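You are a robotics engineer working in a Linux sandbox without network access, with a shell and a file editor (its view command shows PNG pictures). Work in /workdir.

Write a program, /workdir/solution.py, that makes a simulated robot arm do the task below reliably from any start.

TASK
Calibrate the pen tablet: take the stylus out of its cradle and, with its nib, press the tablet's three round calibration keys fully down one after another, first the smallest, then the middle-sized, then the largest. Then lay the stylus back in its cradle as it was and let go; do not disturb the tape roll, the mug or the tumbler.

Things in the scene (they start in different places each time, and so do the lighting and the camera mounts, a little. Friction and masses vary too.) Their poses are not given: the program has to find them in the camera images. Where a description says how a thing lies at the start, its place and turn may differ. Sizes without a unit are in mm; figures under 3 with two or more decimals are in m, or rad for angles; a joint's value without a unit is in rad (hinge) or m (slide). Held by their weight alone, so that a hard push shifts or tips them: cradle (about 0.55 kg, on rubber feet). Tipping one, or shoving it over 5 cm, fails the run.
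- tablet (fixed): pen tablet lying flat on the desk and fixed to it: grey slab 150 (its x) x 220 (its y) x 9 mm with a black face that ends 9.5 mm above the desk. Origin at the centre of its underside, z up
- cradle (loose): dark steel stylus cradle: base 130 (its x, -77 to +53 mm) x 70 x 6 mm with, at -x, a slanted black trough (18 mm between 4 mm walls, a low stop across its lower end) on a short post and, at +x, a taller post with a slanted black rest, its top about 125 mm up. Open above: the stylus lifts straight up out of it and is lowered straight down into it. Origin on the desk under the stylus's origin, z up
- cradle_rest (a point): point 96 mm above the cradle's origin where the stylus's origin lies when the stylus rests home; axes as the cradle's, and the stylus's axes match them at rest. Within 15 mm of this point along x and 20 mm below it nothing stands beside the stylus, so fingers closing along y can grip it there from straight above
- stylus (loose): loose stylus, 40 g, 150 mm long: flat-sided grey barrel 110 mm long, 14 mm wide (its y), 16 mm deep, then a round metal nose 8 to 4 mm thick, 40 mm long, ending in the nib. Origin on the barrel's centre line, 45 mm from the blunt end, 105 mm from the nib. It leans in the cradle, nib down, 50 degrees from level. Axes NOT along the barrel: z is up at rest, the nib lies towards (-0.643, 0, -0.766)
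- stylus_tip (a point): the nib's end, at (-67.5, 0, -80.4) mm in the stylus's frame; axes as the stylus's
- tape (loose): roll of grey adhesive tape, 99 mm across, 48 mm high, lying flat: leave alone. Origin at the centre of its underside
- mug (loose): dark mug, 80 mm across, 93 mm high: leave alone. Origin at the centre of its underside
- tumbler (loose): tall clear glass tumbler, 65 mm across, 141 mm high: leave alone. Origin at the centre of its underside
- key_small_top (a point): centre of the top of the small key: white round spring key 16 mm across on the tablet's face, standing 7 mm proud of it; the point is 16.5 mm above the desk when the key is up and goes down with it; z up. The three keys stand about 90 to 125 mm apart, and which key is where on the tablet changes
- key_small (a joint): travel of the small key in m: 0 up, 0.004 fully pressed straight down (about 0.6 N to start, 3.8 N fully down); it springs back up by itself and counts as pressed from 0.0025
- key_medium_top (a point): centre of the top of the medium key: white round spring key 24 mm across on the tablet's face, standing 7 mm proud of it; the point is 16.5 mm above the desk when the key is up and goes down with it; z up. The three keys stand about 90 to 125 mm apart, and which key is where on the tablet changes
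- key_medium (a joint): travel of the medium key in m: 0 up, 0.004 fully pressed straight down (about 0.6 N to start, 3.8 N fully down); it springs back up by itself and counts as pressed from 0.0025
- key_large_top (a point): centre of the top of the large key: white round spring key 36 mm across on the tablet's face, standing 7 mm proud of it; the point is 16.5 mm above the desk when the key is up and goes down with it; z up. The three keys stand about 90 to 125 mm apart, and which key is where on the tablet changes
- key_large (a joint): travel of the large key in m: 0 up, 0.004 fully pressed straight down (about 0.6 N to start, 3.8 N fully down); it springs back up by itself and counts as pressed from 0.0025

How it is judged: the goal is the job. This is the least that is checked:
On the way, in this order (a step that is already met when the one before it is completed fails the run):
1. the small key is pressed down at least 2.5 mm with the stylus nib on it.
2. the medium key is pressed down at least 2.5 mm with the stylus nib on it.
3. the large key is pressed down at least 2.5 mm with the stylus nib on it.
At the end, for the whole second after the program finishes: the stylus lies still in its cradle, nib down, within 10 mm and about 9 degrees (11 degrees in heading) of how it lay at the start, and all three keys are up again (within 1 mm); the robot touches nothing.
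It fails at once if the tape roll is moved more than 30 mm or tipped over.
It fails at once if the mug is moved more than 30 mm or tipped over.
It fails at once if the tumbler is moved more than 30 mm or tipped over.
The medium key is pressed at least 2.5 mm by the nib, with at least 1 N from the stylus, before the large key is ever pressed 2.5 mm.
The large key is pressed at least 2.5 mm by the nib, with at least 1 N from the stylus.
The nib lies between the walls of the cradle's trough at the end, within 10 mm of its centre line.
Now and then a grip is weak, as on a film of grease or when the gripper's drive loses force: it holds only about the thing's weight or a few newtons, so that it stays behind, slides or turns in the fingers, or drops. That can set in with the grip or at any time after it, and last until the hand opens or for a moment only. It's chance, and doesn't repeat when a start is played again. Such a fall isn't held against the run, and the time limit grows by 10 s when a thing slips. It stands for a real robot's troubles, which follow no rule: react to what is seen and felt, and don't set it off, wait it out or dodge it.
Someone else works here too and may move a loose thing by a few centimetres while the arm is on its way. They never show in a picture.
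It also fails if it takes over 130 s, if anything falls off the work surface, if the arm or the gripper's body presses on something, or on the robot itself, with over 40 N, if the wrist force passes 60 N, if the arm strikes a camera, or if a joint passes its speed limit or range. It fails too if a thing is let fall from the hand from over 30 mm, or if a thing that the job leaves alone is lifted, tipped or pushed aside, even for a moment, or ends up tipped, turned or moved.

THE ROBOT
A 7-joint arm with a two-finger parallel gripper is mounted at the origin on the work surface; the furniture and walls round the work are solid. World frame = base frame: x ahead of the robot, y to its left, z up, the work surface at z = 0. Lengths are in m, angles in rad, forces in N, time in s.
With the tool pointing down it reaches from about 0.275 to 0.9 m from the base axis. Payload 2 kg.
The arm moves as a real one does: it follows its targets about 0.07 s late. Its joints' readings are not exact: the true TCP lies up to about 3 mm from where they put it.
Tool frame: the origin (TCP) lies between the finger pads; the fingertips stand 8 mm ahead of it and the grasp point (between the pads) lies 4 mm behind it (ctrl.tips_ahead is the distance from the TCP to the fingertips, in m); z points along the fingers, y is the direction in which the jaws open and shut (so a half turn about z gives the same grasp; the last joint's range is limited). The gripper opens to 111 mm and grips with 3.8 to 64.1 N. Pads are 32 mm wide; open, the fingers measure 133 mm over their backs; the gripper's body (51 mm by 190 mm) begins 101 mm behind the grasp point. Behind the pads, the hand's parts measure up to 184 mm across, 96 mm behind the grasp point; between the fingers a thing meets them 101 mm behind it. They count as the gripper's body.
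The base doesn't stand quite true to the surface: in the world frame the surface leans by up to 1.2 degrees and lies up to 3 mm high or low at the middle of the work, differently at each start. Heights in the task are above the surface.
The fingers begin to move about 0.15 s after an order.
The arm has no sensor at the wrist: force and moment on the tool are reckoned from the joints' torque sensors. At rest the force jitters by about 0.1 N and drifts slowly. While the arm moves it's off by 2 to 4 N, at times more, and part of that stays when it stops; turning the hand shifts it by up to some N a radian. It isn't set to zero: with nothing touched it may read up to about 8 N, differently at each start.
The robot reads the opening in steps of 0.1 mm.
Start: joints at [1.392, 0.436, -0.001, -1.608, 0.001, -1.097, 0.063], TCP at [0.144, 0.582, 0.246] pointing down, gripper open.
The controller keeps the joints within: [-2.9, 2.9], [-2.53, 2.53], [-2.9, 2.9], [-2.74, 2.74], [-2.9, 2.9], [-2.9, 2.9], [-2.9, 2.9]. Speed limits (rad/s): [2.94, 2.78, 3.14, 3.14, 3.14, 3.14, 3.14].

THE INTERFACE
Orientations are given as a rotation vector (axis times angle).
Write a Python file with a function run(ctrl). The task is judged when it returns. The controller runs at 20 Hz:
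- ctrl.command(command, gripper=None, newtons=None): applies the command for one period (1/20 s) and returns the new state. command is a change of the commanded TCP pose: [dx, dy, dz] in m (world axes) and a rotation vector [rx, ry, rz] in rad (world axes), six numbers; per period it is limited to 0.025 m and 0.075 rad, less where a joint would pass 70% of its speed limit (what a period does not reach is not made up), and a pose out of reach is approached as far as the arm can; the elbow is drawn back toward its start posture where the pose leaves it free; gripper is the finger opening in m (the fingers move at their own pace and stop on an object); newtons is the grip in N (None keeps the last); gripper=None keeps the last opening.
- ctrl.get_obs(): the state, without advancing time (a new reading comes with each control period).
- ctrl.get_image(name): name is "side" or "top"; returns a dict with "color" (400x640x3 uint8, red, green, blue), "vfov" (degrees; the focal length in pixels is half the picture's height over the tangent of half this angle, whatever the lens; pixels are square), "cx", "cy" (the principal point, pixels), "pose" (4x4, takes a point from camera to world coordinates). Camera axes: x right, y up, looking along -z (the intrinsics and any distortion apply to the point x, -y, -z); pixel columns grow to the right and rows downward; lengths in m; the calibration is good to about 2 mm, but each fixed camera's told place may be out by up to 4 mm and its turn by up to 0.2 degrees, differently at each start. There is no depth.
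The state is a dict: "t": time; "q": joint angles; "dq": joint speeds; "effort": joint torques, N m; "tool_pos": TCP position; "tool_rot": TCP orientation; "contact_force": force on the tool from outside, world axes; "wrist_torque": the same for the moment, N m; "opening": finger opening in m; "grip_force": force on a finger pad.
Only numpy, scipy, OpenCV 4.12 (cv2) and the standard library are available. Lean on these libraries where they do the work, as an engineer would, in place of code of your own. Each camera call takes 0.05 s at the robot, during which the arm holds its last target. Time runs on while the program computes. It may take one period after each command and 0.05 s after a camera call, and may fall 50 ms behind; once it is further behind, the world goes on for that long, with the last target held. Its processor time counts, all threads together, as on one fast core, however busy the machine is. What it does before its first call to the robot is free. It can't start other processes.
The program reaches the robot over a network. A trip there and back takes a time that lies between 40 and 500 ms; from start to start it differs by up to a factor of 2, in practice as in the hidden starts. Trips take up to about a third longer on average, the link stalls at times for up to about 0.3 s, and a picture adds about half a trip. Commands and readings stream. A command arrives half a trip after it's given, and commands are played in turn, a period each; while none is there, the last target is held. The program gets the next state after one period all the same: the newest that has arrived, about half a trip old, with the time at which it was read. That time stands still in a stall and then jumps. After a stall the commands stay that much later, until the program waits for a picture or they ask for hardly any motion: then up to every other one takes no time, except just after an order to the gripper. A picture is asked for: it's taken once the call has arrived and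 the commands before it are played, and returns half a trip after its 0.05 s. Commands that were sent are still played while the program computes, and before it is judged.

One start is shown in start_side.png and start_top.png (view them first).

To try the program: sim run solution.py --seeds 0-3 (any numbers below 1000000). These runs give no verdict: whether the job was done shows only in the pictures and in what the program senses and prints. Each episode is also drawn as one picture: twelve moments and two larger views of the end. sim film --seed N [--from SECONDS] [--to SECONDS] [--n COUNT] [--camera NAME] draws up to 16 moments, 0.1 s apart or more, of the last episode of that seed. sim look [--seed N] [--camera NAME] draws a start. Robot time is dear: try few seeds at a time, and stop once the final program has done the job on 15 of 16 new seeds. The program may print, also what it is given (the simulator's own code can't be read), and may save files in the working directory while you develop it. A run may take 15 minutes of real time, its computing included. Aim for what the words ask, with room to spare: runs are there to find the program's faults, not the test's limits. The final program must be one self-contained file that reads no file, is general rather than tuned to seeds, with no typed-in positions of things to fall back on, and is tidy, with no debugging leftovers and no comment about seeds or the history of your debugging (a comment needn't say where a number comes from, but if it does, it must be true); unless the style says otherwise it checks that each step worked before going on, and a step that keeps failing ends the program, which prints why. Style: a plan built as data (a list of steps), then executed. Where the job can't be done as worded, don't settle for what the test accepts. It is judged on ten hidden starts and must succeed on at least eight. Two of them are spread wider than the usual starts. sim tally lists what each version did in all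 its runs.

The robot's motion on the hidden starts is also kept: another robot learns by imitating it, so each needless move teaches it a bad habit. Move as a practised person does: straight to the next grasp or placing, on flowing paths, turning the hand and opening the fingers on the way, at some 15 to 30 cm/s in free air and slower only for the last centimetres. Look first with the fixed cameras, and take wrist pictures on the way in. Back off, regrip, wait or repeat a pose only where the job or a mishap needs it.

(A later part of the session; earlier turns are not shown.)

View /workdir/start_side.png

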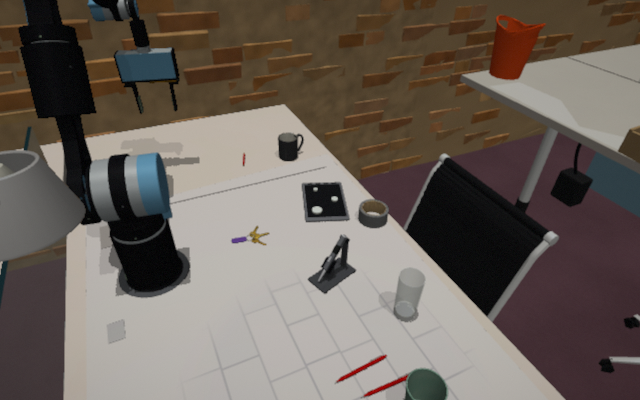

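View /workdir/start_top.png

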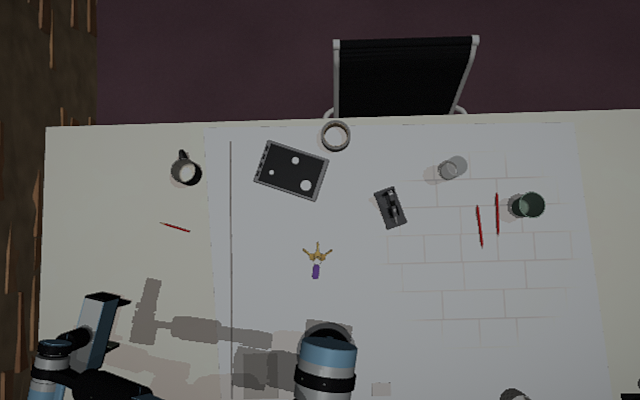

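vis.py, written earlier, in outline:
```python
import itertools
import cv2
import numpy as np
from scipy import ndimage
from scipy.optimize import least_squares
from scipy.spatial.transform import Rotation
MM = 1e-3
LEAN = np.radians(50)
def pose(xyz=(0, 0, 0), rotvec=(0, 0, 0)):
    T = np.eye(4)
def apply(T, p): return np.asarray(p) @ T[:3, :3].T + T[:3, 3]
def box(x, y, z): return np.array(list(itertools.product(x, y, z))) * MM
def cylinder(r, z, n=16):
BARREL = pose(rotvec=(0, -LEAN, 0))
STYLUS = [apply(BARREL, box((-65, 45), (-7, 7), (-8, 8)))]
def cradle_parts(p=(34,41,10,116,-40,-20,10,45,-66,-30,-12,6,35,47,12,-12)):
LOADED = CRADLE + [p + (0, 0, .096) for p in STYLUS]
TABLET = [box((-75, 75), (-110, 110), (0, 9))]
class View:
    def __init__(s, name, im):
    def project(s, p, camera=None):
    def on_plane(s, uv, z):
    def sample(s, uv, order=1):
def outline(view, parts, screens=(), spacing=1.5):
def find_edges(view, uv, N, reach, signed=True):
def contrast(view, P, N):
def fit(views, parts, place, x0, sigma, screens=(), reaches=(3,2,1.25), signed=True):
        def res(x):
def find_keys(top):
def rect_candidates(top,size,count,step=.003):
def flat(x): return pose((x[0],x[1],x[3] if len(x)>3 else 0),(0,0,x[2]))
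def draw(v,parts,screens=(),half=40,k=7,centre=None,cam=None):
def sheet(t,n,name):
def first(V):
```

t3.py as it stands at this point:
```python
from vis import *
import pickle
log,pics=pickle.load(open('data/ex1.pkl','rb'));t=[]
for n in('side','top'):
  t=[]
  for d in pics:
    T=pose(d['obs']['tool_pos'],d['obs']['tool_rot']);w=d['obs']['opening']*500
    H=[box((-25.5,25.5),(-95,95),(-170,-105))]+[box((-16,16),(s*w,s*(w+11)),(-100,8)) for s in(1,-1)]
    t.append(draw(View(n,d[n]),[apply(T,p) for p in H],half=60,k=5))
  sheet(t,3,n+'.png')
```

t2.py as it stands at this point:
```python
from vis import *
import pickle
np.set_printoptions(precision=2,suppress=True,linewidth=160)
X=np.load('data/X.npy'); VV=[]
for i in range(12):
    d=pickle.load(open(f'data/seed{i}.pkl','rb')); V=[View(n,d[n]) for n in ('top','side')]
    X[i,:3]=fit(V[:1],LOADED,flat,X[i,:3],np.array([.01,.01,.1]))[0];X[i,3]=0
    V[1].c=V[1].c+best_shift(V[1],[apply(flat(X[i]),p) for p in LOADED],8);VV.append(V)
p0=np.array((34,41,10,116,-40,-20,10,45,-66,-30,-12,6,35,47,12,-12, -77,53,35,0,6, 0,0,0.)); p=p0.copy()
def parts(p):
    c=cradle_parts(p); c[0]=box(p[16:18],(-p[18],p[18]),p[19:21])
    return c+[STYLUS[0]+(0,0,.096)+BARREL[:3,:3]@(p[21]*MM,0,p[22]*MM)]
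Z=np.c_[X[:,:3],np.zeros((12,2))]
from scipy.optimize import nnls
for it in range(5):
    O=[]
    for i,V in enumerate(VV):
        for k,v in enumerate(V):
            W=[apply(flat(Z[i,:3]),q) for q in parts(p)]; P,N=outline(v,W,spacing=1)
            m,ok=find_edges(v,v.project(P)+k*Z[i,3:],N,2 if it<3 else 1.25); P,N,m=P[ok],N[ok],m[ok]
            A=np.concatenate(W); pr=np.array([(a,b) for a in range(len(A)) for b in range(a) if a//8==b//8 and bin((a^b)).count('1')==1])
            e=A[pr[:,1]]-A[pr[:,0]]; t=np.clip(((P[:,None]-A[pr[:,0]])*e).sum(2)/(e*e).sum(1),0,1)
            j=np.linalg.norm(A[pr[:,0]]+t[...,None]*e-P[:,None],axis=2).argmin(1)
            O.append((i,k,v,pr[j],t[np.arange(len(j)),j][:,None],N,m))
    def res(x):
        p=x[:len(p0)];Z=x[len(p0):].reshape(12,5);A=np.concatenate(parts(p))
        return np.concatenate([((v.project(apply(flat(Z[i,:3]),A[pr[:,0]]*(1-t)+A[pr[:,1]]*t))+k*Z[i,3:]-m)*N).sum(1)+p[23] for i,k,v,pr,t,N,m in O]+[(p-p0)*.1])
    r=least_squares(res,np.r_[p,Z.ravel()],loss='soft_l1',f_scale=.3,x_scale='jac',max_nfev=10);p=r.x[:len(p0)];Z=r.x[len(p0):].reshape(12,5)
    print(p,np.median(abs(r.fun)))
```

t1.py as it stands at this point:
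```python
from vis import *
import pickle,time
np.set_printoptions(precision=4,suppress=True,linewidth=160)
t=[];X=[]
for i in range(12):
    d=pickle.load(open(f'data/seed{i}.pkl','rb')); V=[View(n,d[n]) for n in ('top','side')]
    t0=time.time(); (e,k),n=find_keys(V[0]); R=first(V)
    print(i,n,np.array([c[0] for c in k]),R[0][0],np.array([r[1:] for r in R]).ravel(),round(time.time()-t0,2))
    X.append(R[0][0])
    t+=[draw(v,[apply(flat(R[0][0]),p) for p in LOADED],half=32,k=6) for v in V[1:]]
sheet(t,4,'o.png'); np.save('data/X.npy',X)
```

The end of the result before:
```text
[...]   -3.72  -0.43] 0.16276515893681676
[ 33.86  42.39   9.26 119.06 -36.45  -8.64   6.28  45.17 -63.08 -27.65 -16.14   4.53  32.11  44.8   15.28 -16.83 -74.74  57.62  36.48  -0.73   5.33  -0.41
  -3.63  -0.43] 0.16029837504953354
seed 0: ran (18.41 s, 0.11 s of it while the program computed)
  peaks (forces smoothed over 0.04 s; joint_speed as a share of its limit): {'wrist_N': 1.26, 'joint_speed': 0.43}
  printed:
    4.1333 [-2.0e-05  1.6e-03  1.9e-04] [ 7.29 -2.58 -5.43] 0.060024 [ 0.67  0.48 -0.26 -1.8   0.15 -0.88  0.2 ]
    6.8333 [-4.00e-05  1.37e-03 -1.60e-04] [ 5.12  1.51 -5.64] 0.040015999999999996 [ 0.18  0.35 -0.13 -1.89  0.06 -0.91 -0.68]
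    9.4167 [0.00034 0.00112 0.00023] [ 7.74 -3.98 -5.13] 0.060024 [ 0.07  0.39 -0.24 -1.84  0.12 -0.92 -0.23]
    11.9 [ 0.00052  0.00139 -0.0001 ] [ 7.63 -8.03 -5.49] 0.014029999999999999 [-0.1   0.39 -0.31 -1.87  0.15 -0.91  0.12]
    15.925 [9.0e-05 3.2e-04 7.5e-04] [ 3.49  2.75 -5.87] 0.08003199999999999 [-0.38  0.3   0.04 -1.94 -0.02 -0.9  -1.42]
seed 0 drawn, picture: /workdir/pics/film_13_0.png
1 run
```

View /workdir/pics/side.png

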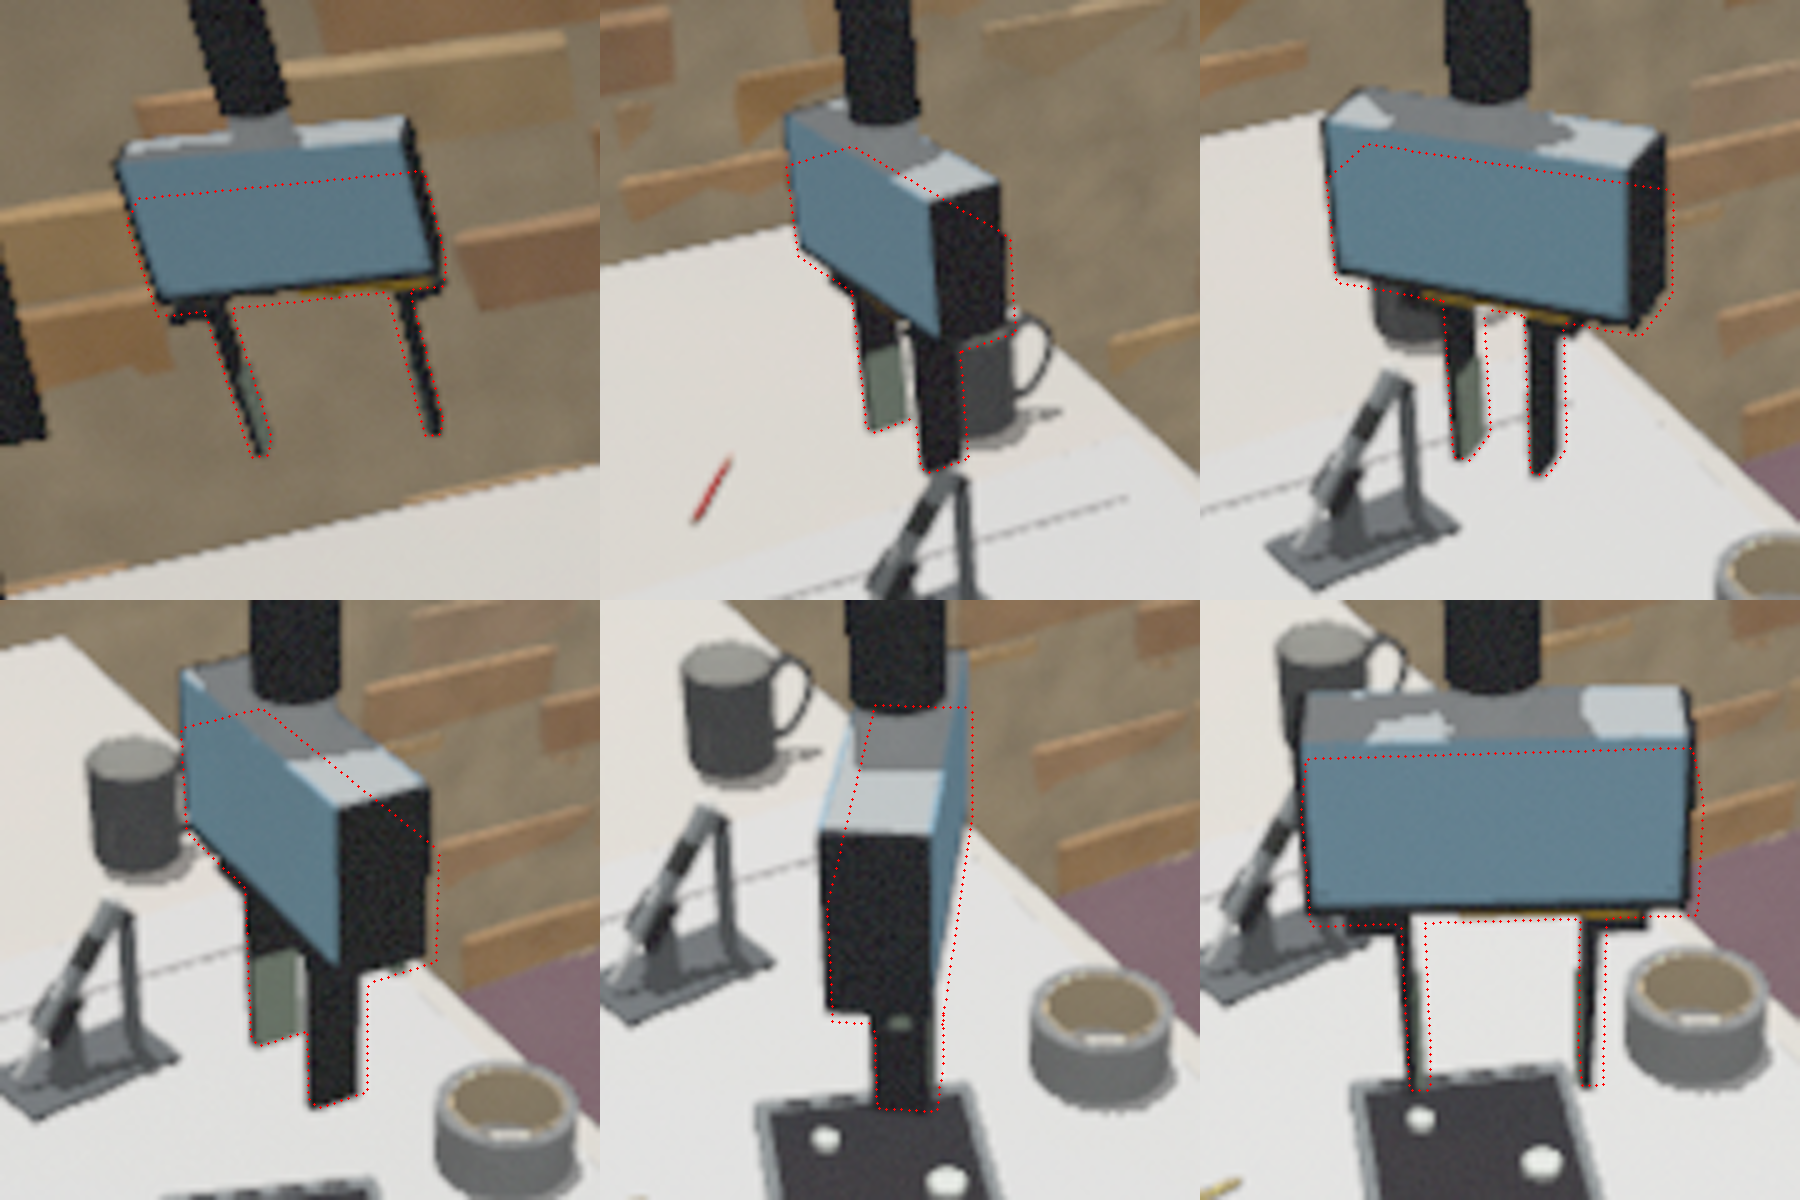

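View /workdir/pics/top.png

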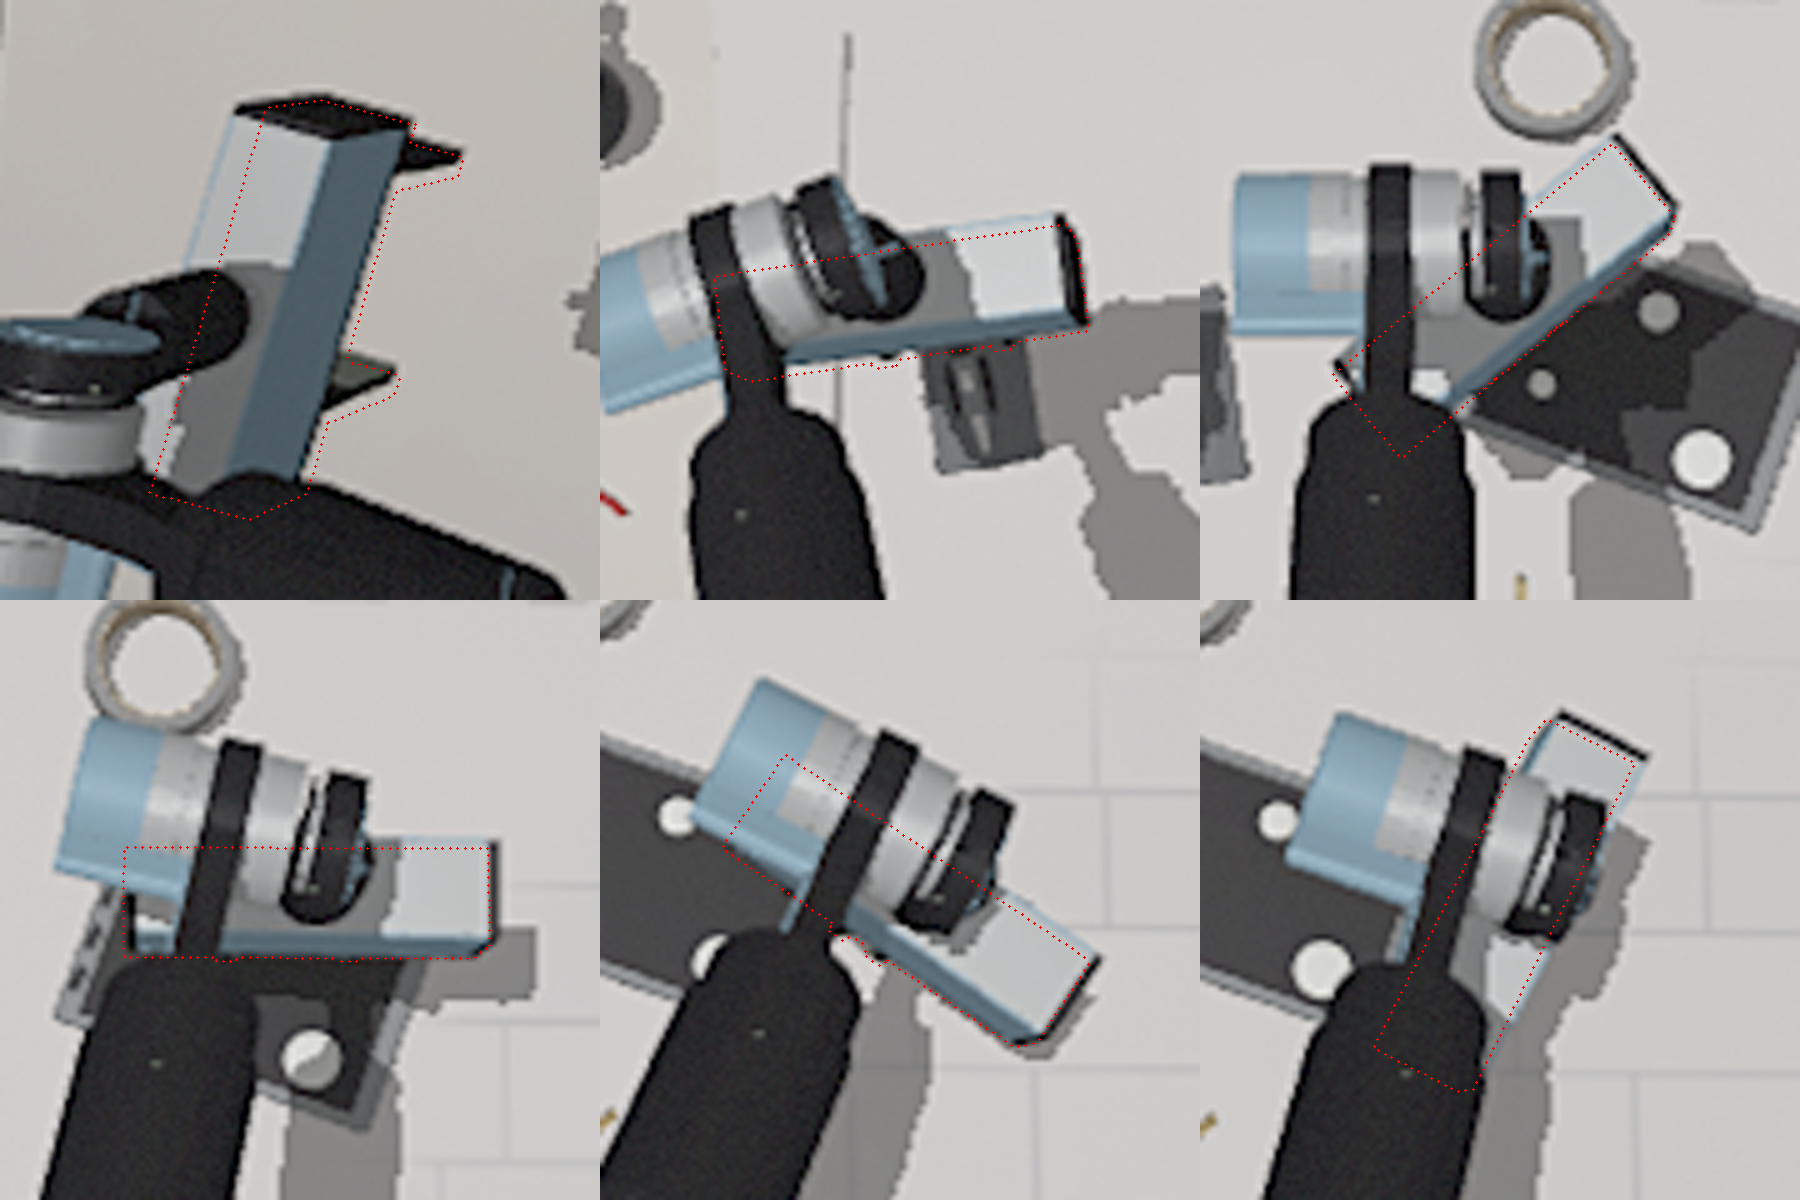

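```bash
cd /workdir; sed -i 's/-77,53,35,0,6, 0,0,0.)/-8,8,7,45,6, 0,0,0.)/; s/; c\[0\]=box.*//; s/return c+\[STY.*/return c+[apply(BARREL,box((-65,p[19]),(-p[18],p[18]),p[16:18]))+(0,0,.096)]/; s/+p\[23\]//' t2.py; python3 t2.py | tail -2
cat > t4.py <<'E'
from vis import *
import pickle,copy
np.set_printoptions(precision=2,suppress=True,linewidth=160)
log,pics=pickle.load(open('data/ex1.pkl','rb'))
for T,o in log[25:62]: print(o['t'],T[:3,3]*1e3,(o['tool_pos']-T[:3,3])*1e3,o['contact_force'])
for i in range(1,12): pics.append(pickle.load(open(f'data/seed{i}.pkl','rb')))
def groups(v,T,w,p):
    eye=apply(inv(T),v.pose[:3,3]); sx,sy=np.sign(eye[:2]); A=lambda L:[apply(T,q) for q in L]
    body=box((-25.5,25.5),(-95,95),(-198,-96))
    arm=[apply(pose(T[:3,3],(0,0,np.arctan2(T[1,3],T[0,3]))),box((-500,70),(-35,170),(330,470))),apply(T,cylinder(28,(-400,-200),8))]
    G=[(0,A([box((-p[0],p[0]),(s*w,s*(w+p[1])),(-100,p[2])) for s in(1,-1)]),A([body])+arm),
       (1,A([box((sx*p[3],sx*p[4]),(-p[5],p[5]),p[6:8])]),arm)]
    G.append((0,A([box((-p[8],p[8]),(s*p[9],s*p[10]),(p[11],p[12] if s*eye[1]>.095 else p[11]+.1)) for s in(1,-1) if s*eye[1]>.095 or v.name=='top']),arm))
    return G
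p0=np.array([16,10,8,24,25.5,91,-198,-110,25.5,91,95,-198,-105.]);p=p0.copy()
I=[]
for d in pics:
    for n in('top','side'):
        v=View(n,d[n]);b=copy.copy(v);c=v.color.astype(np.float32);b.grey=150-3*np.clip(c[...,2]-c[...,0],0,50)
        I.append([(v,b),pose(d['obs']['tool_pos'],d['obs']['tool_rot']),d['obs']['opening']*500])
Z=np.zeros((len(I),2))
for it in range(7):
    O=[]
    for i,(V,T,w) in enumerate(I):
        for g,(ch,W,sc) in enumerate(groups(V[0],T,w,p)):
            v=V[ch];P,N=outline(v,W,sc,1)
            if not len(P): continue
            m,ok=find_edges(v,v.project(P)+Z[i],N,(4,3,2,2,1.25,1.25,1.25)[it]); P,N,m=P[ok],N[ok],m[ok]
            A=np.concatenate(W); pr=np.array([(a,b) for a in range(len(A)) for b in range(a) if a//8==b//8 and bin((a^b)).count('1')==1])
            e=A[pr[:,1]]-A[pr[:,0]]; t=np.clip(((P[:,None]-A[pr[:,0]])*e).sum(2)/(e*e).sum(1),0,1)
            j=np.linalg.norm(A[pr[:,0]]+t[...,None]*e-P[:,None],axis=2).argmin(1)
            O.append((i,g,v,pr[j],t[np.arange(len(j)),j][:,None],N,m))
    def res(x,split=False):
        p=x[:len(p0)];Z=x[len(p0):].reshape(-1,2);G=[groups(V[0],T,w,p) for V,T,w in I];R=[]
        for i,g,v,pr,t,N,m in O:
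            A=np.concatenate(G[i][g][1]);R.append(((v.project(A[pr[:,0]]*(1-t)+A[pr[:,1]]*t)+Z[i]-m)*N).sum(1)*(1 if i<12 else .4))
        return R if split else np.concatenate(R+[(p-p0)*.3])
    r=least_squares(res,np.r_[p,Z.ravel()],loss='soft_l1',f_scale=.3,x_scale='jac',max_nfev=8);p=r.x[:len(p0)];Z=r.x[len(p0):].reshape(-1,2)
    print(p,np.median(abs(r.fun)))
print(Z.reshape(-1,4))
E
python3 t4.py
```

```text
[ 31.87  37.47   8.81 118.72 -37.85 -13.45   4.17  46.33 -64.61 -30.53 -11.52   5.64  30.83  41.5   14.59 -12.89  -7.18   5.88   6.23  38.82   6.    -0.
   0.     0.  ] 0.1548690023730493
2.2917 [323.25 392.8  206.91] [-76.42  81.2   17.34] [ 2.82  3.74 -5.17]
2.3417 [333.94 381.51 204.57] [-77.21  82.02  17.51] [ 4.34  2.8  -6.28]
2.3917 [344.57 370.29 202.24] [-77.72  82.52  17.63] [ 3.69  2.5  -6.23]
2.4417 [355.09 359.18 199.94] [-77.93  82.69  17.7 ] [ 4.44  2.7  -5.5 ]
2.4833 [365.47 348.22 197.66] [-79.61  84.41  18.09] [ 4.81  1.75 -6.17]
2.5417 [375.68 337.44 195.43] [-77.48  82.11  17.74] [ 4.54  1.94 -5.49]
2.5917 [385.66 326.9  193.24] [-76.79  81.4   18.  ] [ 5.5   2.15 -5.45]
2.6417 [395.39 316.63 191.11] [-75.76  80.39  18.22] [ 6.38  1.44 -5.15]
2.6917 [404.82 306.67 189.04] [-74.44  79.05  18.22] [ 5.    0.95 -5.55]
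2.7417 [413.92 297.06 187.05] [-72.85  77.37  17.99] [ 5.41  1.14 -5.76]
2.7917 [422.66 287.83 185.13] [-71.    75.37  17.58] [ 5.89  1.23 -5.16]
2.8417 [431.   279.02 183.31] [-68.89  73.06  17.07] [ 5.93  0.12 -5.43]
2.8833 [438.91 270.67 181.57] [-68.21  72.27  16.87] [ 6.79  0.32 -5.33]
2.9417 [446.37 262.8  179.94] [-63.93  67.51  15.78] [ 7.93  0.89 -4.6 ]
2.9917 [453.33 255.44 178.41] [-61.43  63.98  14.81] [ 6.62  0.37 -5.75]
3.0417 [459.79 248.63 177.  ] [-58.64  60.32  13.89] [ 7.55  0.6  -5.39]
3.0917 [465.7  242.38 175.7 ] [-55.38  56.65  13.06] [ 7.47 -0.06 -5.78]
3.1417 [471.05 236.73 174.53] [-51.8   52.85  12.26] [ 7.04 -2.19 -5.8 ]
3.1917 [475.83 231.69 173.49] [-48.01  48.85  11.42] [ 7.36 -1.6  -5.24]
3.2417 [480.   227.28 172.57] [-44.08  44.64  10.53] [ 7.5  -1.5  -4.66]
3.2917 [483.56 223.53 171.79] [-39.98  40.24   9.59] [ 7.09 -1.24 -4.93]
3.3417 [486.49 220.43 171.15] [-35.74  35.68   8.62] [ 6.98 -1.59 -5.35]
3.3917 [488.78 218.01 170.65] [-31.37  30.97   7.61] [ 6.93 -1.95 -5.1 ]
3.4417 [490.42 216.28 170.29] [-26.87  26.15   6.58] [ 6.59 -1.99 -5.33]
3.4917 [491.41 215.24 170.07] [-22.23  21.12   5.56] [ 6.19 -1.04 -4.91]
3.5417 [491.74 214.89 170.  ] [-17.41  15.75   4.57] [ 6.92 -1.29 -5.59]
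3.5917 [491.74 214.89 170.  ] [-12.8   10.75   3.69] [ 7.35 -1.71 -5.7 ]
3.6417 [491.74 214.89 170.  ] [-8.9   6.97  2.84] [ 7.6  -3.16 -6.47]
3.6917 [491.74 214.89 170.  ] [-5.78  4.37  2.03] [ 7.34 -2.53 -6.04]
3.7417 [491.74 214.89 170.  ] [-3.45  2.63  1.29] [ 7.33 -2.38 -6.26]
3.7917 [491.74 214.89 170.  ] [-1.78  1.45  0.71] [ 7.5  -2.63 -5.93]
3.8417 [491.74 214.89 170.  ] [-0.63  0.51  0.36] [ 7.49 -2.99 -5.84]
3.8917 [491.74 214.89 170.  ] [-0.04  0.09  0.08] [ 7.36 -3.06 -5.8 ]
3.9417 [491.74 214.89 170.  ] [ 0.28  0.34 -0.13] [ 7.06 -2.78 -5.84]
3.9917 [491.74 214.89 170.  ] [ 0.4   0.96 -0.14] [ 7.13 -2.47 -5.43]
4.0417 [491.74 214.89 170.  ] [ 0.27  1.45 -0.06] [ 7.16 -2.29 -5.49]
4.0917 [491.74 214.89 170.  ] [0.08 1.63 0.07] [ 7.09 -2.17 -5.58]
Traceback (most recent call last):
  File "/workdir/t4.py", line 26, in <module>
    v=V[ch];P,N=outline(v,W,sc,1)
                ~~~~~~~^^^^^^^^^^
  File "/workdir/vis.py", line 62, in outline
    P,N,O=map(np.concatenate,(P,N,O))
    ^^^^^
ValueError: need at least one array to concatenate
```

```bash
cd /workdir; sed -i 's/            v=V\[ch\];P,N=outline/            if not W: continue\n&/; s/^for T,o in log.*//' t4.py; python3 t4.py
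cat > t5.py <<'E'
from vis import *
import pickle
d=pickle.load(open('data/seed7.pkl','rb'));v=View('top',d['top'])
np.set_printoptions(linewidth=200)
print(v.grey[161:172,222:236].astype(int))
for gam in (1,2.2):
  R=[]
  for i in range(12):
    d=pickle.load(open(f'data/seed{i}.pkl','rb'));v=View('top',d['top']);x=rect_candidates(v,(.15,.22),1)[0][:3]
    v.grey=200*(v.grey/200)**gam
    x,q,S=fit([v],TABLET,flat,x,np.array([.01,.01,.1]),reaches=(2,1.25,1));_,P,N,m=S[0]
    a=((m-v.project(apply(flat(x),P)))*N).sum(1).mean()
    x,q,S=fit([v],CRADLE[:1],flat,np.load('data/X.npy')[i,:3],np.array([.01,.01,.1]));_,P,N,m=S[0]
    R.append((a,((m-v.project(apply(flat(x),P)))*N).sum(1).mean()))
  print(np.round(R,2).T)
E
python3 t5.py
```

```text
[  15.69   10.17    8.72   23.17   25.12   90.26 -202.59 -112.62   26.21   90.59   95.04 -201.43 -105.13] 0.23851152395023983
[  14.29   10.51   12.     23.18   25.12   89.12 -203.59 -113.07   25.94   89.76   94.81 -203.21 -105.84] 0.08967448209156537
[  14.1    10.51   12.68   23.21   25.15   89.03 -203.72 -113.11   25.65   89.59   94.75 -202.91 -106.11] 0.08592854683231328
[  13.93   10.3     7.54   23.97   25.95   88.55 -209.21 -119.08   25.09   88.43   93.87 -206.27 -110.54] 0.08528637444983472
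[  13.99   10.26    9.6    24.16   26.21   88.6  -207.74 -117.52   24.95   88.43   93.94 -204.68 -108.85] 0.08303622213144005
[  13.96   10.3     9.81   24.21   26.31   88.62 -207.69 -117.49   24.93   88.43   93.96 -204.47 -108.7 ] 0.08302642615916903
[  13.94   10.3    10.03   24.24   26.36   88.65 -207.54 -117.35   24.93   88.44   93.97 -204.29 -108.5 ] 0.08332629265648803
[[      -0.08       -2.1         0.26       -0.29]
 [       0.71       -1.07       -0.68       -0.16]
 [       0.47       -1.         -0.88        0.33]
 [       0.83       -0.38       -1.27        0.03]
 [       0.59        0.19       -1.81       -0.27]
 [-1072702.54   265279.79       -1.37        0.35]
 [      -1.52        0.53        1.79        0.22]
 [      -0.47       -1.87       -0.17       -1.31]
 [       1.87       -0.23        1.68        1.12]
 [       0.02        0.34       -0.22       -0.28]
 [       0.65       -0.78       -0.64       -0.98]
 [       1.01       -0.3         1.56       -0.75]
 [       0.33       -0.76       -0.51       -0.12]
 [       0.28       -0.25        1.48        0.51]
 [      -0.2        -3.         -1.29       -0.8 ]
 [      -0.58       -0.85       -0.39       -1.55]
 [       0.75        1.84       -0.25       -1.33]]
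[[140 137 139 139 139 138 139 138 138 138 139 139 139 139]
 [139 138 138 139 138 139 138 138 139 138 139 139 138 139]
 [139 139 139 139 139 139 138 139 139 139 139 139 138 138]
 [140 139 140 140 140 140 139 140 140 140 140 140 141 140]
 [146 146 145 145 146 146 146 146 147 146 148 147 147 147]
 [102 103 103 104 104 106 100  90  92  93  92  92  92  95]
 [ 75  76  78  79  78  81  80  73  75  77  76  76  77  79]
 [ 85  84  85  84  84  85  86  82  75  75  75  76  76  76]
 [ 48  48  48  47  47  48  49  45  40  41  40  41  41  41]
 [ 23  25  23  23  24  24  25  24  25  25  24  24  25  25]
 [ 27  27  28  28  28  27  29  27  27  28  28  27  28  27]]
[[ 0.02 -0.1   0.04  0.16  0.05  0.16  0.2   0.17  0.29  0.12  0.03  0.14]
 [ 0.11  0.    0.09 -0.01 -0.07  0.01  0.08  0.04  0.05 -0.02  0.06  0.05]]
[[0.14 0.03 0.16 0.23 0.14 0.24 0.27 0.3  0.35 0.19 0.11 0.1 ]
 [0.31 0.19 0.24 0.17 0.11 0.19 0.19 0.22 0.22 0.17 0.21 0.15]]
```

```bash
cd /workdir; mkdir -p src; cat > src/a_vision.py <<'E'
"""Calibrate a pen tablet: take the stylus, press three keys, lay the stylus back.

Things are found by fitting the outlines of simple solid models to the two fixed
cameras' pictures. The hand is fitted in the same way, which ties the cameras to the
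arm. Presses are felt through the wrist force. PLAN, at the end, lists the steps.
"""
import itertools

import cv2
import numpy as np
from numpy.linalg import inv, norm
from scipy import ndimage
from scipy.optimize import least_squares
from scipy.spatial.transform import Rotation

MM = 1e-3


class Mishap(Exception):
    """A step did not work; the message says why."""


# ---------------------------------------------------------------- geometry

def pose(xyz=(0, 0, 0), rotvec=(0, 0, 0)):
    T = np.eye(4)
    T[:3, :3] = cv2.Rodrigues(np.array(rotvec, float))[0]
    T[:3, 3] = xyz
    return T


def apply(T, points):
    return np.asarray(points) @ T[:3, :3].T + T[:3, 3]


def placed(T, parts):
    return [apply(T, part) for part in parts]


def raised(T, height):
    return pose((0, 0, height)) @ T


def turn_between(A, B):
    """Rotation vector, in world axes, that turns pose A into pose B."""
    return Rotation.from_matrix(B[:3, :3] @ A[:3, :3].T).as_rotvec()


def circle(count):
    angles = np.linspace(0, 2 * np.pi, count, endpoint=False)
    return np.c_[np.cos(angles), np.sin(angles)]


def box(x, y, z):
    """Corners of a box from its extents in mm."""
    return np.array(list(itertools.product(x, y, z))) * MM


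def cylinder(radius, z):
    """Corners of an upright cylinder from its sizes in mm."""
    return np.array([(*xy, h) for h in z for xy in radius * circle(16)]) * MM


# A model is a list of convex parts, each given by its corners.
LEAN = np.radians(50)
BARREL = pose(rotvec=(0, -LEAN, 0))      # in the stylus's frame; x runs to the blunt end
REST = pose((0, 0, 96 * MM))             # the stylus at home, in the cradle's frame
NIB = np.array([-67.5, 0, -80.4]) * MM
STYLUS = placed(BARREL, [
    np.r_[box((-65, 43), (-7, 7), (-5, 5)), box((-65, 43), (-3.5, 3.5), (-7.5, 7.5))],
    np.array([(x, *yz) for x, r in ((-65, 4), (-105, 2)) for yz in r * circle(8)]) * MM])
CRADLE = [box((-77, 53), (-35, 35), (0, 6)),
          box((32, 37.5), (-9, 9), (6, 118)),
          box((-37, -15), (-6, 6), (6, 46)),
          *placed(REST @ BARREL, [box((-65, -30.5), (-13, 13), (-11.5, 5.5)),
                                  box((31, 41.5), (-14.5, 14.5), (-13, -8))])]
FULL_CRADLE = CRADLE + placed(REST, STYLUS[:1])
TABLET = [box((-75, 75), (-110, 110), (0, 9))]
KEY_DIAMETERS = {"small": 16 * MM, "medium": 24 * MM, "large": 36 * MM}
KEY_TOP = 16.5 * MM
HAND_BODY = box((-25.5, 25.5), (-95, 95), (-206, -98))


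def fingers(opening):
    inner = opening / 2 / MM
    return [box((-14, 14), (s * inner, s * (inner + 10.3)), (-100, 9)) for s in (1, -1)]


def wrist_and_forearm(tool):
    """Rough shapes, in the world frame, of what may hide the hand from above."""
    radial = pose(tool[:3, 3], (0, 0, np.arctan2(tool[1, 3], tool[0, 3])))
    return [apply(radial, box((-500, 70), (-35, 170), (330, 470))),
            apply(tool, cylinder(28, (-400, -206)))]


# ---------------------------------------------------------------- pictures

class View:
    """One picture, its camera, and where the hand was when it was taken."""

    def __init__(self, name, image, state):
        self.name = name
        colour = image["color"].astype(np.float32)
        self.grey = cv2.transform(colour, np.full((1, 3), 1 / 3))
        self.unblue = 150 - 3 * np.clip(colour[..., 2] - colour[..., 0], 0, 50)
        self.focal = len(colour) / 2 / np.tan(np.radians(image["vfov"]) / 2)
        self.centre = np.array([image["cx"], image["cy"]])
        self.camera = self.told_camera = np.array(image["pose"])
        self.tool = pose(state["tool_pos"], state["tool_rot"])
        self.opening = state["opening"]

    def project(self, points, camera=None):
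        camera = self.camera if camera is None else camera
        local = (points - camera[:3, 3]) @ camera[:3, :3]
        return self.centre + self.focal * local[..., :2] / local[..., 2:] * (-1, 1)

    def at_height(self, pixel, z):
        u, v = (pixel - self.centre) / self.focal
        ray = self.camera[:3, :3] @ (u, -v, -1)
        return self.camera[:3, 3] + ray * (z - self.camera[2, 3]) / ray[2]

    def robot(self):
        """The parts of the robot that may hide things in this picture."""
        hand = placed(self.tool, [HAND_BODY, *fingers(self.opening)])
        return hand + wrist_and_forearm(self.tool)


def sample(layer, pixels):
    return ndimage.map_coordinates(layer, [pixels[..., 1], pixels[..., 0]],
                                   order=1, mode="nearest")


class Hull:
    """The outline of one convex part in a picture."""

    def __init__(self, view, part):
        pixels = view.project(part)
        order = cv2.convexHull(pixels.astype(np.float32), returnPoints=False)[:, 0]
        self.corners, pixels = part[order], pixels[order]
        sides = np.roll(pixels, -1, 0) - pixels
        self.lengths = norm(sides, axis=1) + 1e-9
        self.normals = sides[:, ::-1] * (1, -1) / self.lengths[:, None]
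        self.offsets = (pixels * self.normals).sum(1)

    def distance(self, pixels):
        """Pixels outside the outline; negative inside."""
        return (pixels @ self.normals.T - self.offsets).max(-1)

    def walk(self, spacing):
        """World points along the outline, and the outward normals in the picture."""
        ends = np.cumsum(self.lengths)
        along = np.arange(spacing / 2, ends[-1], spacing)
        side = np.searchsorted(ends, along)
        left = ((ends[side] - along) / self.lengths[side])[:, None]
        following = np.roll(self.corners, -1, 0)
        return left * self.corners[side] + (1 - left) * following[side], self.normals[side]


def outline(view, parts, screens=(), spacing=1.25):
    """Points and normals of the parts' joint outline, where no screen hides it."""
    hulls = [Hull(view, part) for part in parts]
    walks = [hull.walk(spacing) for hull in hulls]
    owner = np.repeat(np.arange(len(walks)), [len(walk[0]) for walk in walks])
    points, normals = map(np.concatenate, zip(*walks))
    beside = view.project(points) + np.reshape([0.3, 2], (2, 1, 1)) * normals
    keep = np.ones(len(points), bool)
    for index, hull in enumerate(hulls):
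        keep &= (owner == index) | (hull.distance(beside) > 0).all(0)
    for screen in screens:
        keep &= (Hull(view, screen).distance(beside) > 1.5).all(0)
    return points[keep], normals[keep]


def contrast(layer, pixels, normals):
    """Per point, up to 1 where the picture is darker inside the outline than outside."""
    outer, inner = sample(layer, pixels + normals), sample(layer, pixels - normals)
    return np.clip((outer - inner) / (outer + inner + 10) / 0.25, -0.3, 1)


def find_edges(layer, pixels, normals, reach):
    """The steepest dark-to-light edge along each normal, and whether there is one."""
    steps = np.arange(-reach, reach + 0.01, 0.25)
    across = normals[:, None]
    line = pixels[:, None] + steps[:, None] * across
    slope = sample(layer, line + 0.7 * across) - sample(layer, line - 0.7 * across)
    slope = ndimage.gaussian_filter1d(slope, 1.5, axis=1, mode="nearest")
    best = slope.argmax(1)
    inner = np.clip(best, 1, len(steps) - 2)
    a, b, c = (slope[np.arange(len(best)), inner + k] for k in (-1, 0, 1))
    vertex = np.clip(0.5 * (a - c) / np.minimum(a - 2 * b + c, -1e-6), -1, 1)
    edges = pixels + (steps[inner] + 0.25 * vertex)[:, None] * normals
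    return edges, (best == inner) & (b > 12)


def match_shift(view, outlines, span):
    """Slide outlines, each (layer, points, normals), over a picture until they fit.

    Returns the shift in pixels, and the share of the points that then lie on an edge.
    """
    outlines = [(layer, view.project(points), normals) for layer, points, normals in outlines]
    total = sum(len(pixels) for _, pixels, _ in outlines)
    if total < 15:
        return np.zeros(2), 0.0
    grid = np.array(list(itertools.product(np.arange(-span, span + 1.0), repeat=2)))
    shift = grid[sum(contrast(layer, pixels[::2] + grid[:, None], normals[::2]).sum(1)
                     for layer, pixels, normals in outlines).argmax()]
    for reach in (2, 1.25):
        directions, gaps = [], []
        for layer, pixels, normals in outlines:
            edges, found = find_edges(layer, pixels + shift, normals, reach)
            directions.append(normals[found])
            gaps.append(((edges - pixels) * normals).sum(1)[found])
        A, b = np.concatenate([*directions, np.eye(2) / 4]), np.concatenate([*gaps, shift / 4])
        fit = least_squares(lambda s: A @ s - b, shift, loss="cauchy", f_scale=0.5, max_nfev=8)
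        shift = fit.x
    return shift, (abs(fit.fun[:-2]) < 0.7).sum() / total


def fit_outline(views, model, place, guess, spread):
    """Refine the numbers that `place` turns into a dark model's pose.

    Returns them, and the share of the model's outline that then lies on an edge.
    """
    guess, spread = np.array(guess, float), np.array(spread)
    change = np.zeros(len(guess))
    for reach in (2.5, 1.5, 1.25):
        T = place(guess + change * spread)
        matches, total = [], 1
        for view in views:
            points, normals = outline(view, placed(T, model), view.robot())
            edges, found = find_edges(view.grey, view.project(points), normals, reach)
            matches.append((view, apply(inv(T), points[found]), normals[found], edges[found]))
            total += len(points)

        def gaps(x):
            moved = place(guess + x * spread)
            return np.concatenate([0.3 * x] + [((v.project(apply(moved, p)) - e) * n).sum(1)
                                               for v, p, n, e in matches])

        fit = least_squares(gaps, change, loss="cauchy", f_scale=0.5, max_nfev=6)
        change = fit.x
    return guess + change * spread, (abs(fit.fun[len(guess):]) < 0.7).sum() / total


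def hand_outlines(view):
    """The hand's landmarks: black fingers, black end plates and the near blue face."""
    eye = apply(inv(view.tool), view.camera[:3, 3])
    near = np.sign(eye[0])
    face = [box((near * 24, near * 26), (-88.6, 88.6), (-208.5, -118.5))]
    plates = [box((-25, 25), (s * 88.4, s * 94), (-205.3, -109.5 if s * eye[1] > 0.095 else -205))
              for s in (1, -1) if s * eye[1] > 0.095 or view.name == "top"]
    arm = wrist_and_forearm(view.tool)
    groups = [(view.grey, fingers(view.opening), arm + [apply(view.tool, HAND_BODY)]),
              (view.grey, plates, arm), (view.unblue, face, arm)]
    return [(layer, *outline(view, placed(view.tool, parts), screens))
            for layer, parts, screens in groups if parts]


def find_keys(top):
    """Pixels of the three white discs on a dark ground, smallest first."""
    grey = top.grey
    disc = cv2.getStructuringElement(cv2.MORPH_ELLIPSE, (17, 17))
    ground = cv2.morphologyEx(grey, cv2.MORPH_OPEN, disc)
    peak = cv2.dilate(grey, np.ones((5, 5)))
    bright = (grey > (ground + peak) / 2) & (peak > 1.25 * ground + 15)
    _, _, stats, centres = cv2.connectedComponentsWithStats(bright.astype(np.uint8))
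    discs = []
    for (_, _, width, height, area), centre in zip(stats[1:], centres[1:]):
        radius = np.sqrt(area / np.pi)
        if not 1.5 < radius < 9 or max(width, height) > 2 * radius + 2.5:
            continue
        around = sample(grey, centre + (radius + 2) * circle(24))
        if np.quantile(around, 0.9) < 0.75 * sample(grey, centre[None])[0]:
            point = top.at_height(centre, KEY_TOP)
            depth = (top.camera[:3, 3] - point) @ top.camera[:3, 2]
            discs.append((2 * radius * depth / top.focal, point, centre))
    trios = []
    for trio in itertools.combinations(sorted(discs, key=lambda d: d[0]), 3):
        sizes, points, pixels = zip(*trio)
        misfit = abs(np.subtract(sizes, list(KEY_DIAMETERS.values()))).max()
        if misfit < 5 * MM and all(0.065 < norm(a - b) < 0.16
                                   for a, b in itertools.combinations(points, 2)):
            trios.append((misfit, pixels))
    if not trios:
        raise Mishap("the three keys are not to be seen")
    return min(trios, key=lambda t: t[0])[1]


def find_rectangles(top, size, middle, span, count):
    """The likeliest (x, y, heading) of a flat dark rectangle within `span` of `middle`."""
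    step = 3 * MM
    xs, ys = (np.arange(m - s, m + s, step) for m, s in zip(middle, span))
    grid = np.stack(np.meshgrid(xs, ys, [7 * MM], indexing="ij"), -1)[:, :, 0]
    plan = cv2.GaussianBlur(np.log(sample(top.grey, top.project(grid)) + 10), (0, 0), 1.2)
    pad = int(norm(size) / 2 / step) + 2
    slope_x, slope_y = (np.pad(slope, pad) for slope in np.gradient(plan))
    headings = np.radians(np.arange(-90, 90, 5))
    scores = np.zeros((len(headings), *plan.shape), np.float32)
    for score, heading in zip(scores, headings):
        axes = pose(rotvec=(0, 0, heading))[:2, :2].T.astype(np.float32)
        for k, sign in itertools.product((0, 1), (1, -1)):
            out = sign * axes[k]
            slope = np.clip(slope_x * out[0] + slope_y * out[1], -0.1, 0.1)
            side = out * size[k] / 2 + np.outer(np.linspace(-0.42, 0.42, 6),
                                                axes[1 - k] * size[1 - k])
            for i, j in np.rint(side / step).astype(int) + pad:
                score += slope[i:i + len(xs), j:j + len(ys)]
    best, found = scores.max(0), []
    for _ in range(count):
        i, j = np.unravel_index(best.argmax(), best.shape)
        found.append(np.array([xs[i], ys[j], headings[scores[:, i, j].argmax()]]))
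        best[max(i - 8, 0):i + 9, max(j - 8, 0):j + 9] = -np.inf
    return found


E
cat > src/b_scene.py <<'E'
# ---------------------------------------------------------------- the scene

class Scene:
    """Where the cameras, the desk and the things are, in the frame of the arm's readings.

    A small bundle adjustment over sightings of the hand and of landmarks on the desk.
    """

    CAMERA_SPREAD = [3 * MM] * 3 + [0.003] * 3
    DESK_SPREAD = [2.5 * MM, 0.012, 0.012]      # height, and slopes along x and y
    WORK_MIDDLE, WORK_SPAN = np.array([0.55, 0]), (0.4, 0.65)
    HAND_MARK = {"top": (0, 0, -0.18), "side": (0, 0, -0.12)}

    def __init__(self):
        self.values = {"desk": np.zeros(3)}
        self.spreads = {"desk": self.DESK_SPREAD}
        self.heights = {}       # landmark -> height above the desk
        self.sightings = []     # (view, landmark or world point, pixel, error in pixels)
        self.views = []
        self.cradle_place = None
        self.tablet_heading = None

    def add_view(self, view):
        self.values.setdefault(view.name, np.zeros(6))
        self.spreads[view.name] = self.CAMERA_SPREAD
        self.views.append(view)
        view.camera = self.camera(view)

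    def camera(self, view):
        error = self.values[view.name]
        return view.told_camera @ pose(error[:3], error[3:])

    def desk_z(self, point):
        return self.values["desk"] @ (1, *(point[:2] - self.WORK_MIDDLE))

    def on_desk(self, place):
        """The pose of a thing standing on the desk at (x, y, heading)."""
        _, slope_x, slope_y = self.values["desk"]
        return (pose((*place[:2], self.desk_z(place)), (slope_y, -slope_x, 0))
                @ pose(rotvec=(0, 0, place[2])))

    def point(self, landmark):
        xy = self.values[landmark]
        return np.array([*xy, self.desk_z(xy) + self.heights[landmark]])

    def home(self):
        """The stylus's pose at rest in the cradle."""
        return self.on_desk(self.cradle_place) @ REST

    def tablet(self):
        return self.on_desk(np.r_[self.values["tablet"], self.tablet_heading])

    def add_landmark(self, name, height, top, pixel):
        self.values[name] = top.at_height(pixel, height)[:2]
        self.heights[name] = height
        self.sightings.append((top, name, pixel, 0.2))

    def sight(self, view, outlines, point, span, landmark=None):
        """Note where a point shows, going by the outlines of the thing it belongs to."""
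        shift, share = match_shift(view, outlines, span)
        if share > 0.45:
            what, error = (landmark, 0.2) if landmark else (point, 0.3)
            self.sightings.append((view, what, view.project(point) + shift, error))

    def calibrate(self, views):
        """Add the hand as seen in these pictures, and adjust everything to all sightings."""
        for view in views:
            self.sight(view, hand_outlines(view), apply(view.tool, self.HAND_MARK[view.name]), 4)
        names = list(self.values)
        cuts = np.cumsum([len(self.values[name]) for name in names])[:-1]

        def gaps(x):
            self.values = dict(zip(names, np.split(x, cuts)))
            rows = [self.values[name] / spread for name, spread in self.spreads.items()]
            for view, what, pixel, error in self.sightings:
                point = self.point(what) if isinstance(what, str) else what
                rows.append((view.project(point, self.camera(view)) - pixel) / error)
            return np.concatenate(rows)

        start = np.concatenate(list(self.values.values()))
        gaps(least_squares(gaps, start, loss="soft_l1", f_scale=3, max_nfev=6).x)
        for view in self.views:
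            view.camera = self.camera(view)

    def survey(self, top, side):
        """Find the keys, the tablet and the cradle in the first pair of pictures."""
        for name, pixel in zip(KEY_DIAMETERS, find_keys(top)):
            self.add_landmark(name, KEY_TOP, top, pixel)
        middle = np.mean([self.values[name] for name in KEY_DIAMETERS], axis=0)
        guess, = find_rectangles(top, (0.15, 0.22), middle, (0.18, 0.18), 1)
        tablet, _ = fit_outline([top], TABLET, self.on_desk, guess, (0.01, 0.01, 0.1))
        cradle = self.search_cradle(top, side)
        for name, place, model, height in (("tablet", tablet, TABLET, 5 * MM),
                                           ("cradle", cradle, FULL_CRADLE, 20 * MM)):
            point = np.r_[place[:2], height]
            self.add_landmark(name, height, top, top.project(point))
            edge = outline(side, placed(self.on_desk(place), model), side.robot())
            self.sight(side, [(side.grey, *edge)], point, 7, name)
        self.calibrate([top, side])
        self.tablet_heading = tablet[2]
        self.cradle_place = np.r_[self.values["cradle"], cradle[2]]

    def search_cradle(self, top, side):
        """Try the rectangles that look like the base, each both ways round."""
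        trials = []
        for x, y, axis in find_rectangles(top, (0.13, 0.07), self.WORK_MIDDLE, self.WORK_SPAN, 2):
            for heading in (axis, axis + np.pi):
                guess = (x + 12 * MM * np.cos(heading), y + 12 * MM * np.sin(heading), heading)
                place, share = fit_outline([top], FULL_CRADLE, self.on_desk, guess,
                                           (0.01, 0.01, 0.1))
                edge = outline(side, placed(self.on_desk(place), FULL_CRADLE), side.robot())
                trials.append((share + match_shift(side, [(side.grey, *edge)], 7)[1], place))
        score, place = max(trials, key=lambda t: t[0])
        if score < 1:
            raise Mishap("the cradle is not to be seen")
        return place

    def track_cradle(self, views, model):
        """Find the cradle again near its last place, as someone may have moved it."""
        spread = (0.01, 0.01, 0.1)
        trials = [fit_outline(views, model, self.on_desk, self.cradle_place, spread)]
        if trials[0][1] < 0.65:
            steps = np.arange(-72, 73, 4) * MM
            shifts = np.array(list(itertools.product(steps, steps, [0])))
            guesses = []
            for turn in np.radians(np.arange(-32, 33, 8)):
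                place, score = self.cradle_place + (0, 0, turn), 0
                for view in views:
                    points, normals = outline(view, placed(self.on_desk(place), model), spacing=4)
                    pixels = view.project(points + shifts[:, None])
                    score += contrast(view.grey, pixels, 1.3 * normals).mean(1)
                guesses.append((score.max(), place + shifts[score.argmax()]))
            trials += [fit_outline(views, model, self.on_desk, guess, spread)
                       for _, guess in sorted(guesses, key=lambda g: -g[0])[:3]]
        place, share = max(trials, key=lambda t: t[1])
        if share < 0.4:
            raise Mishap("the cradle is no longer to be seen")
        self.cradle_place = place


E
cat src/a_vision.py src/b_scene.py > lib.py
cat > dbg.py <<'E'
import numpy as np,cv2,pickle
np.set_printoptions(precision=2,suppress=True,linewidth=170)
def crop(v,color,uv,half=40,k=7,centre=None):
    c=(uv.mean(0) if centre is None else v.project(centre)).astype(int)
    im=np.pad(color,((200,200),(200,200),(0,0)))[c[1]-half+200:c[1]+half+200,c[0]-half+200:c[0]+half+200,::-1]
    im=cv2.resize((255*(im/255.)**.7).astype(np.uint8),None,fx=k,fy=k,interpolation=cv2.INTER_CUBIC)
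    for p in (uv-c+half+.5)*k-.5: cv2.circle(im,tuple(np.rint(p).astype(int)),1,(0,0,255),-1)
    return im
def sheet(t,n,name):
    t=t+[t[0]*0]*(-len(t)%n); cv2.imwrite('pics/'+name,np.vstack([np.hstack(t[i:i+n]) for i in range(0,len(t),n)]))
E
cat > t6.py <<'E'
from lib import *
from dbg import *
import time
for i in range(12):
    d=pickle.load(open(f'data/seed{i}.pkl','rb'));t0=time.process_time(); V=[View(n,d[n],d['obs']) for n in ('top','side')]
    S=Scene();[S.add_view(v) for v in V];S.survey(*V);t1=time.process_time()-t0
    p,q=fit_outline(V,FULL_CRADLE,S.on_desk,S.cradle_place,(.01,.01,.1));p2,q2=fit_outline(V[1:],FULL_CRADLE,S.on_desk,S.cradle_place,(.01,.01,.1))
    print(i,round(t1,2),len(S.sightings),S.values['desk']*1e3,(p-S.cradle_place)*1e3,round(q,2),(p2-p)*1e3,np.concatenate([v.project(S.point(w) if isinstance(w,str) else w)-px for v,w,px,e in S.sightings[3:]])[::2])
E
python3 t6.py
```

```text
0 0.18 9 [ 1.39 -0.28  5.39] [ 0.39 -0.08 -1.27] 0.95 [ 0.65  1.05 -1.06] [ 0.05 -0.45 -0.12 -0.2   0.1  -0.29]
1 0.17 9 [-1.4  -1.13  1.41] [ 0.09 -0.07 -3.51] 0.85 [-0.01 -0.04 -6.  ] [ 0.03 -0.13  0.01 -0.1   0.26  0.07]
2 0.16 9 [0.22 2.04 5.66] [-0.11  0.17  7.98] 0.86 [ 1.09  2.28 10.27] [ 0.15 -0.12 -0.19  0.07  0.08 -0.2 ]
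3 0.17 9 [ 0.07 -0.02  3.19] [0.11 0.11 5.58] 0.82 [ 0.27  0.09 14.29] [-0.05  0.15  0.04 -0.07 -0.01 -0.18]
4 0.16 9 [-0.19 -0.3  -4.47] [ 0.01 -0.02 -1.01] 0.95 [ -0.26  -0.32 -19.06] [ 0.03 -0.09 -0.01  0.06 -0.04  0.05]
5 0.16 9 [-1.06 -2.54 12.45] [-0.21  0.25 -0.38] 0.93 [ 0.02 -0.09 -4.34] [-0.03  0.04  0.07 -0.08 -0.07  0.08]
6 0.16 9 [ 2.1  -1.22  6.26] [-0.12  0.13  2.88] 0.91 [0.02 0.39 6.99] [ 0.    0.01 -0.05  0.04  0.04 -0.07]
7 0.16 9 [ 0.48 -0.43 11.97] [-0.03  0.36  6.27] 0.96 [0.01 0.15 6.84] [-0.05  0.08  0.03 -0.01  0.03 -0.11]
8 0.16 9 [-1.54 -0.22 -4.75] [ 0.21 -0.22 -3.44] 0.94 [-0.11 -0.37 -6.14] [ 0.03 -0.49  0.   -0.06 -0.06 -0.09]
9 0.16 9 [-1.73 -0.11 -0.35] [ 1.13 -0.65 -3.7 ] 0.95 [ 0.79 -0.07  7.09] [-0.07 -0.36 -0.03 -0.68 -0.   -1.09]
10 0.17 9 [0.25 0.91 5.78] [-0.06  0.05 -5.35] 0.96 [ 0.08  0.2  -5.04] [ 0.    0.03 -0.   -0.03  0.01  0.01]
11 0.17 9 [-1.77  0.19 -4.59] [0.07 0.13 0.57] 0.88 [-0.8  -1.21 20.68] [ 0.01 -0.11  0.07  0.1  -0.18  0.06]
```

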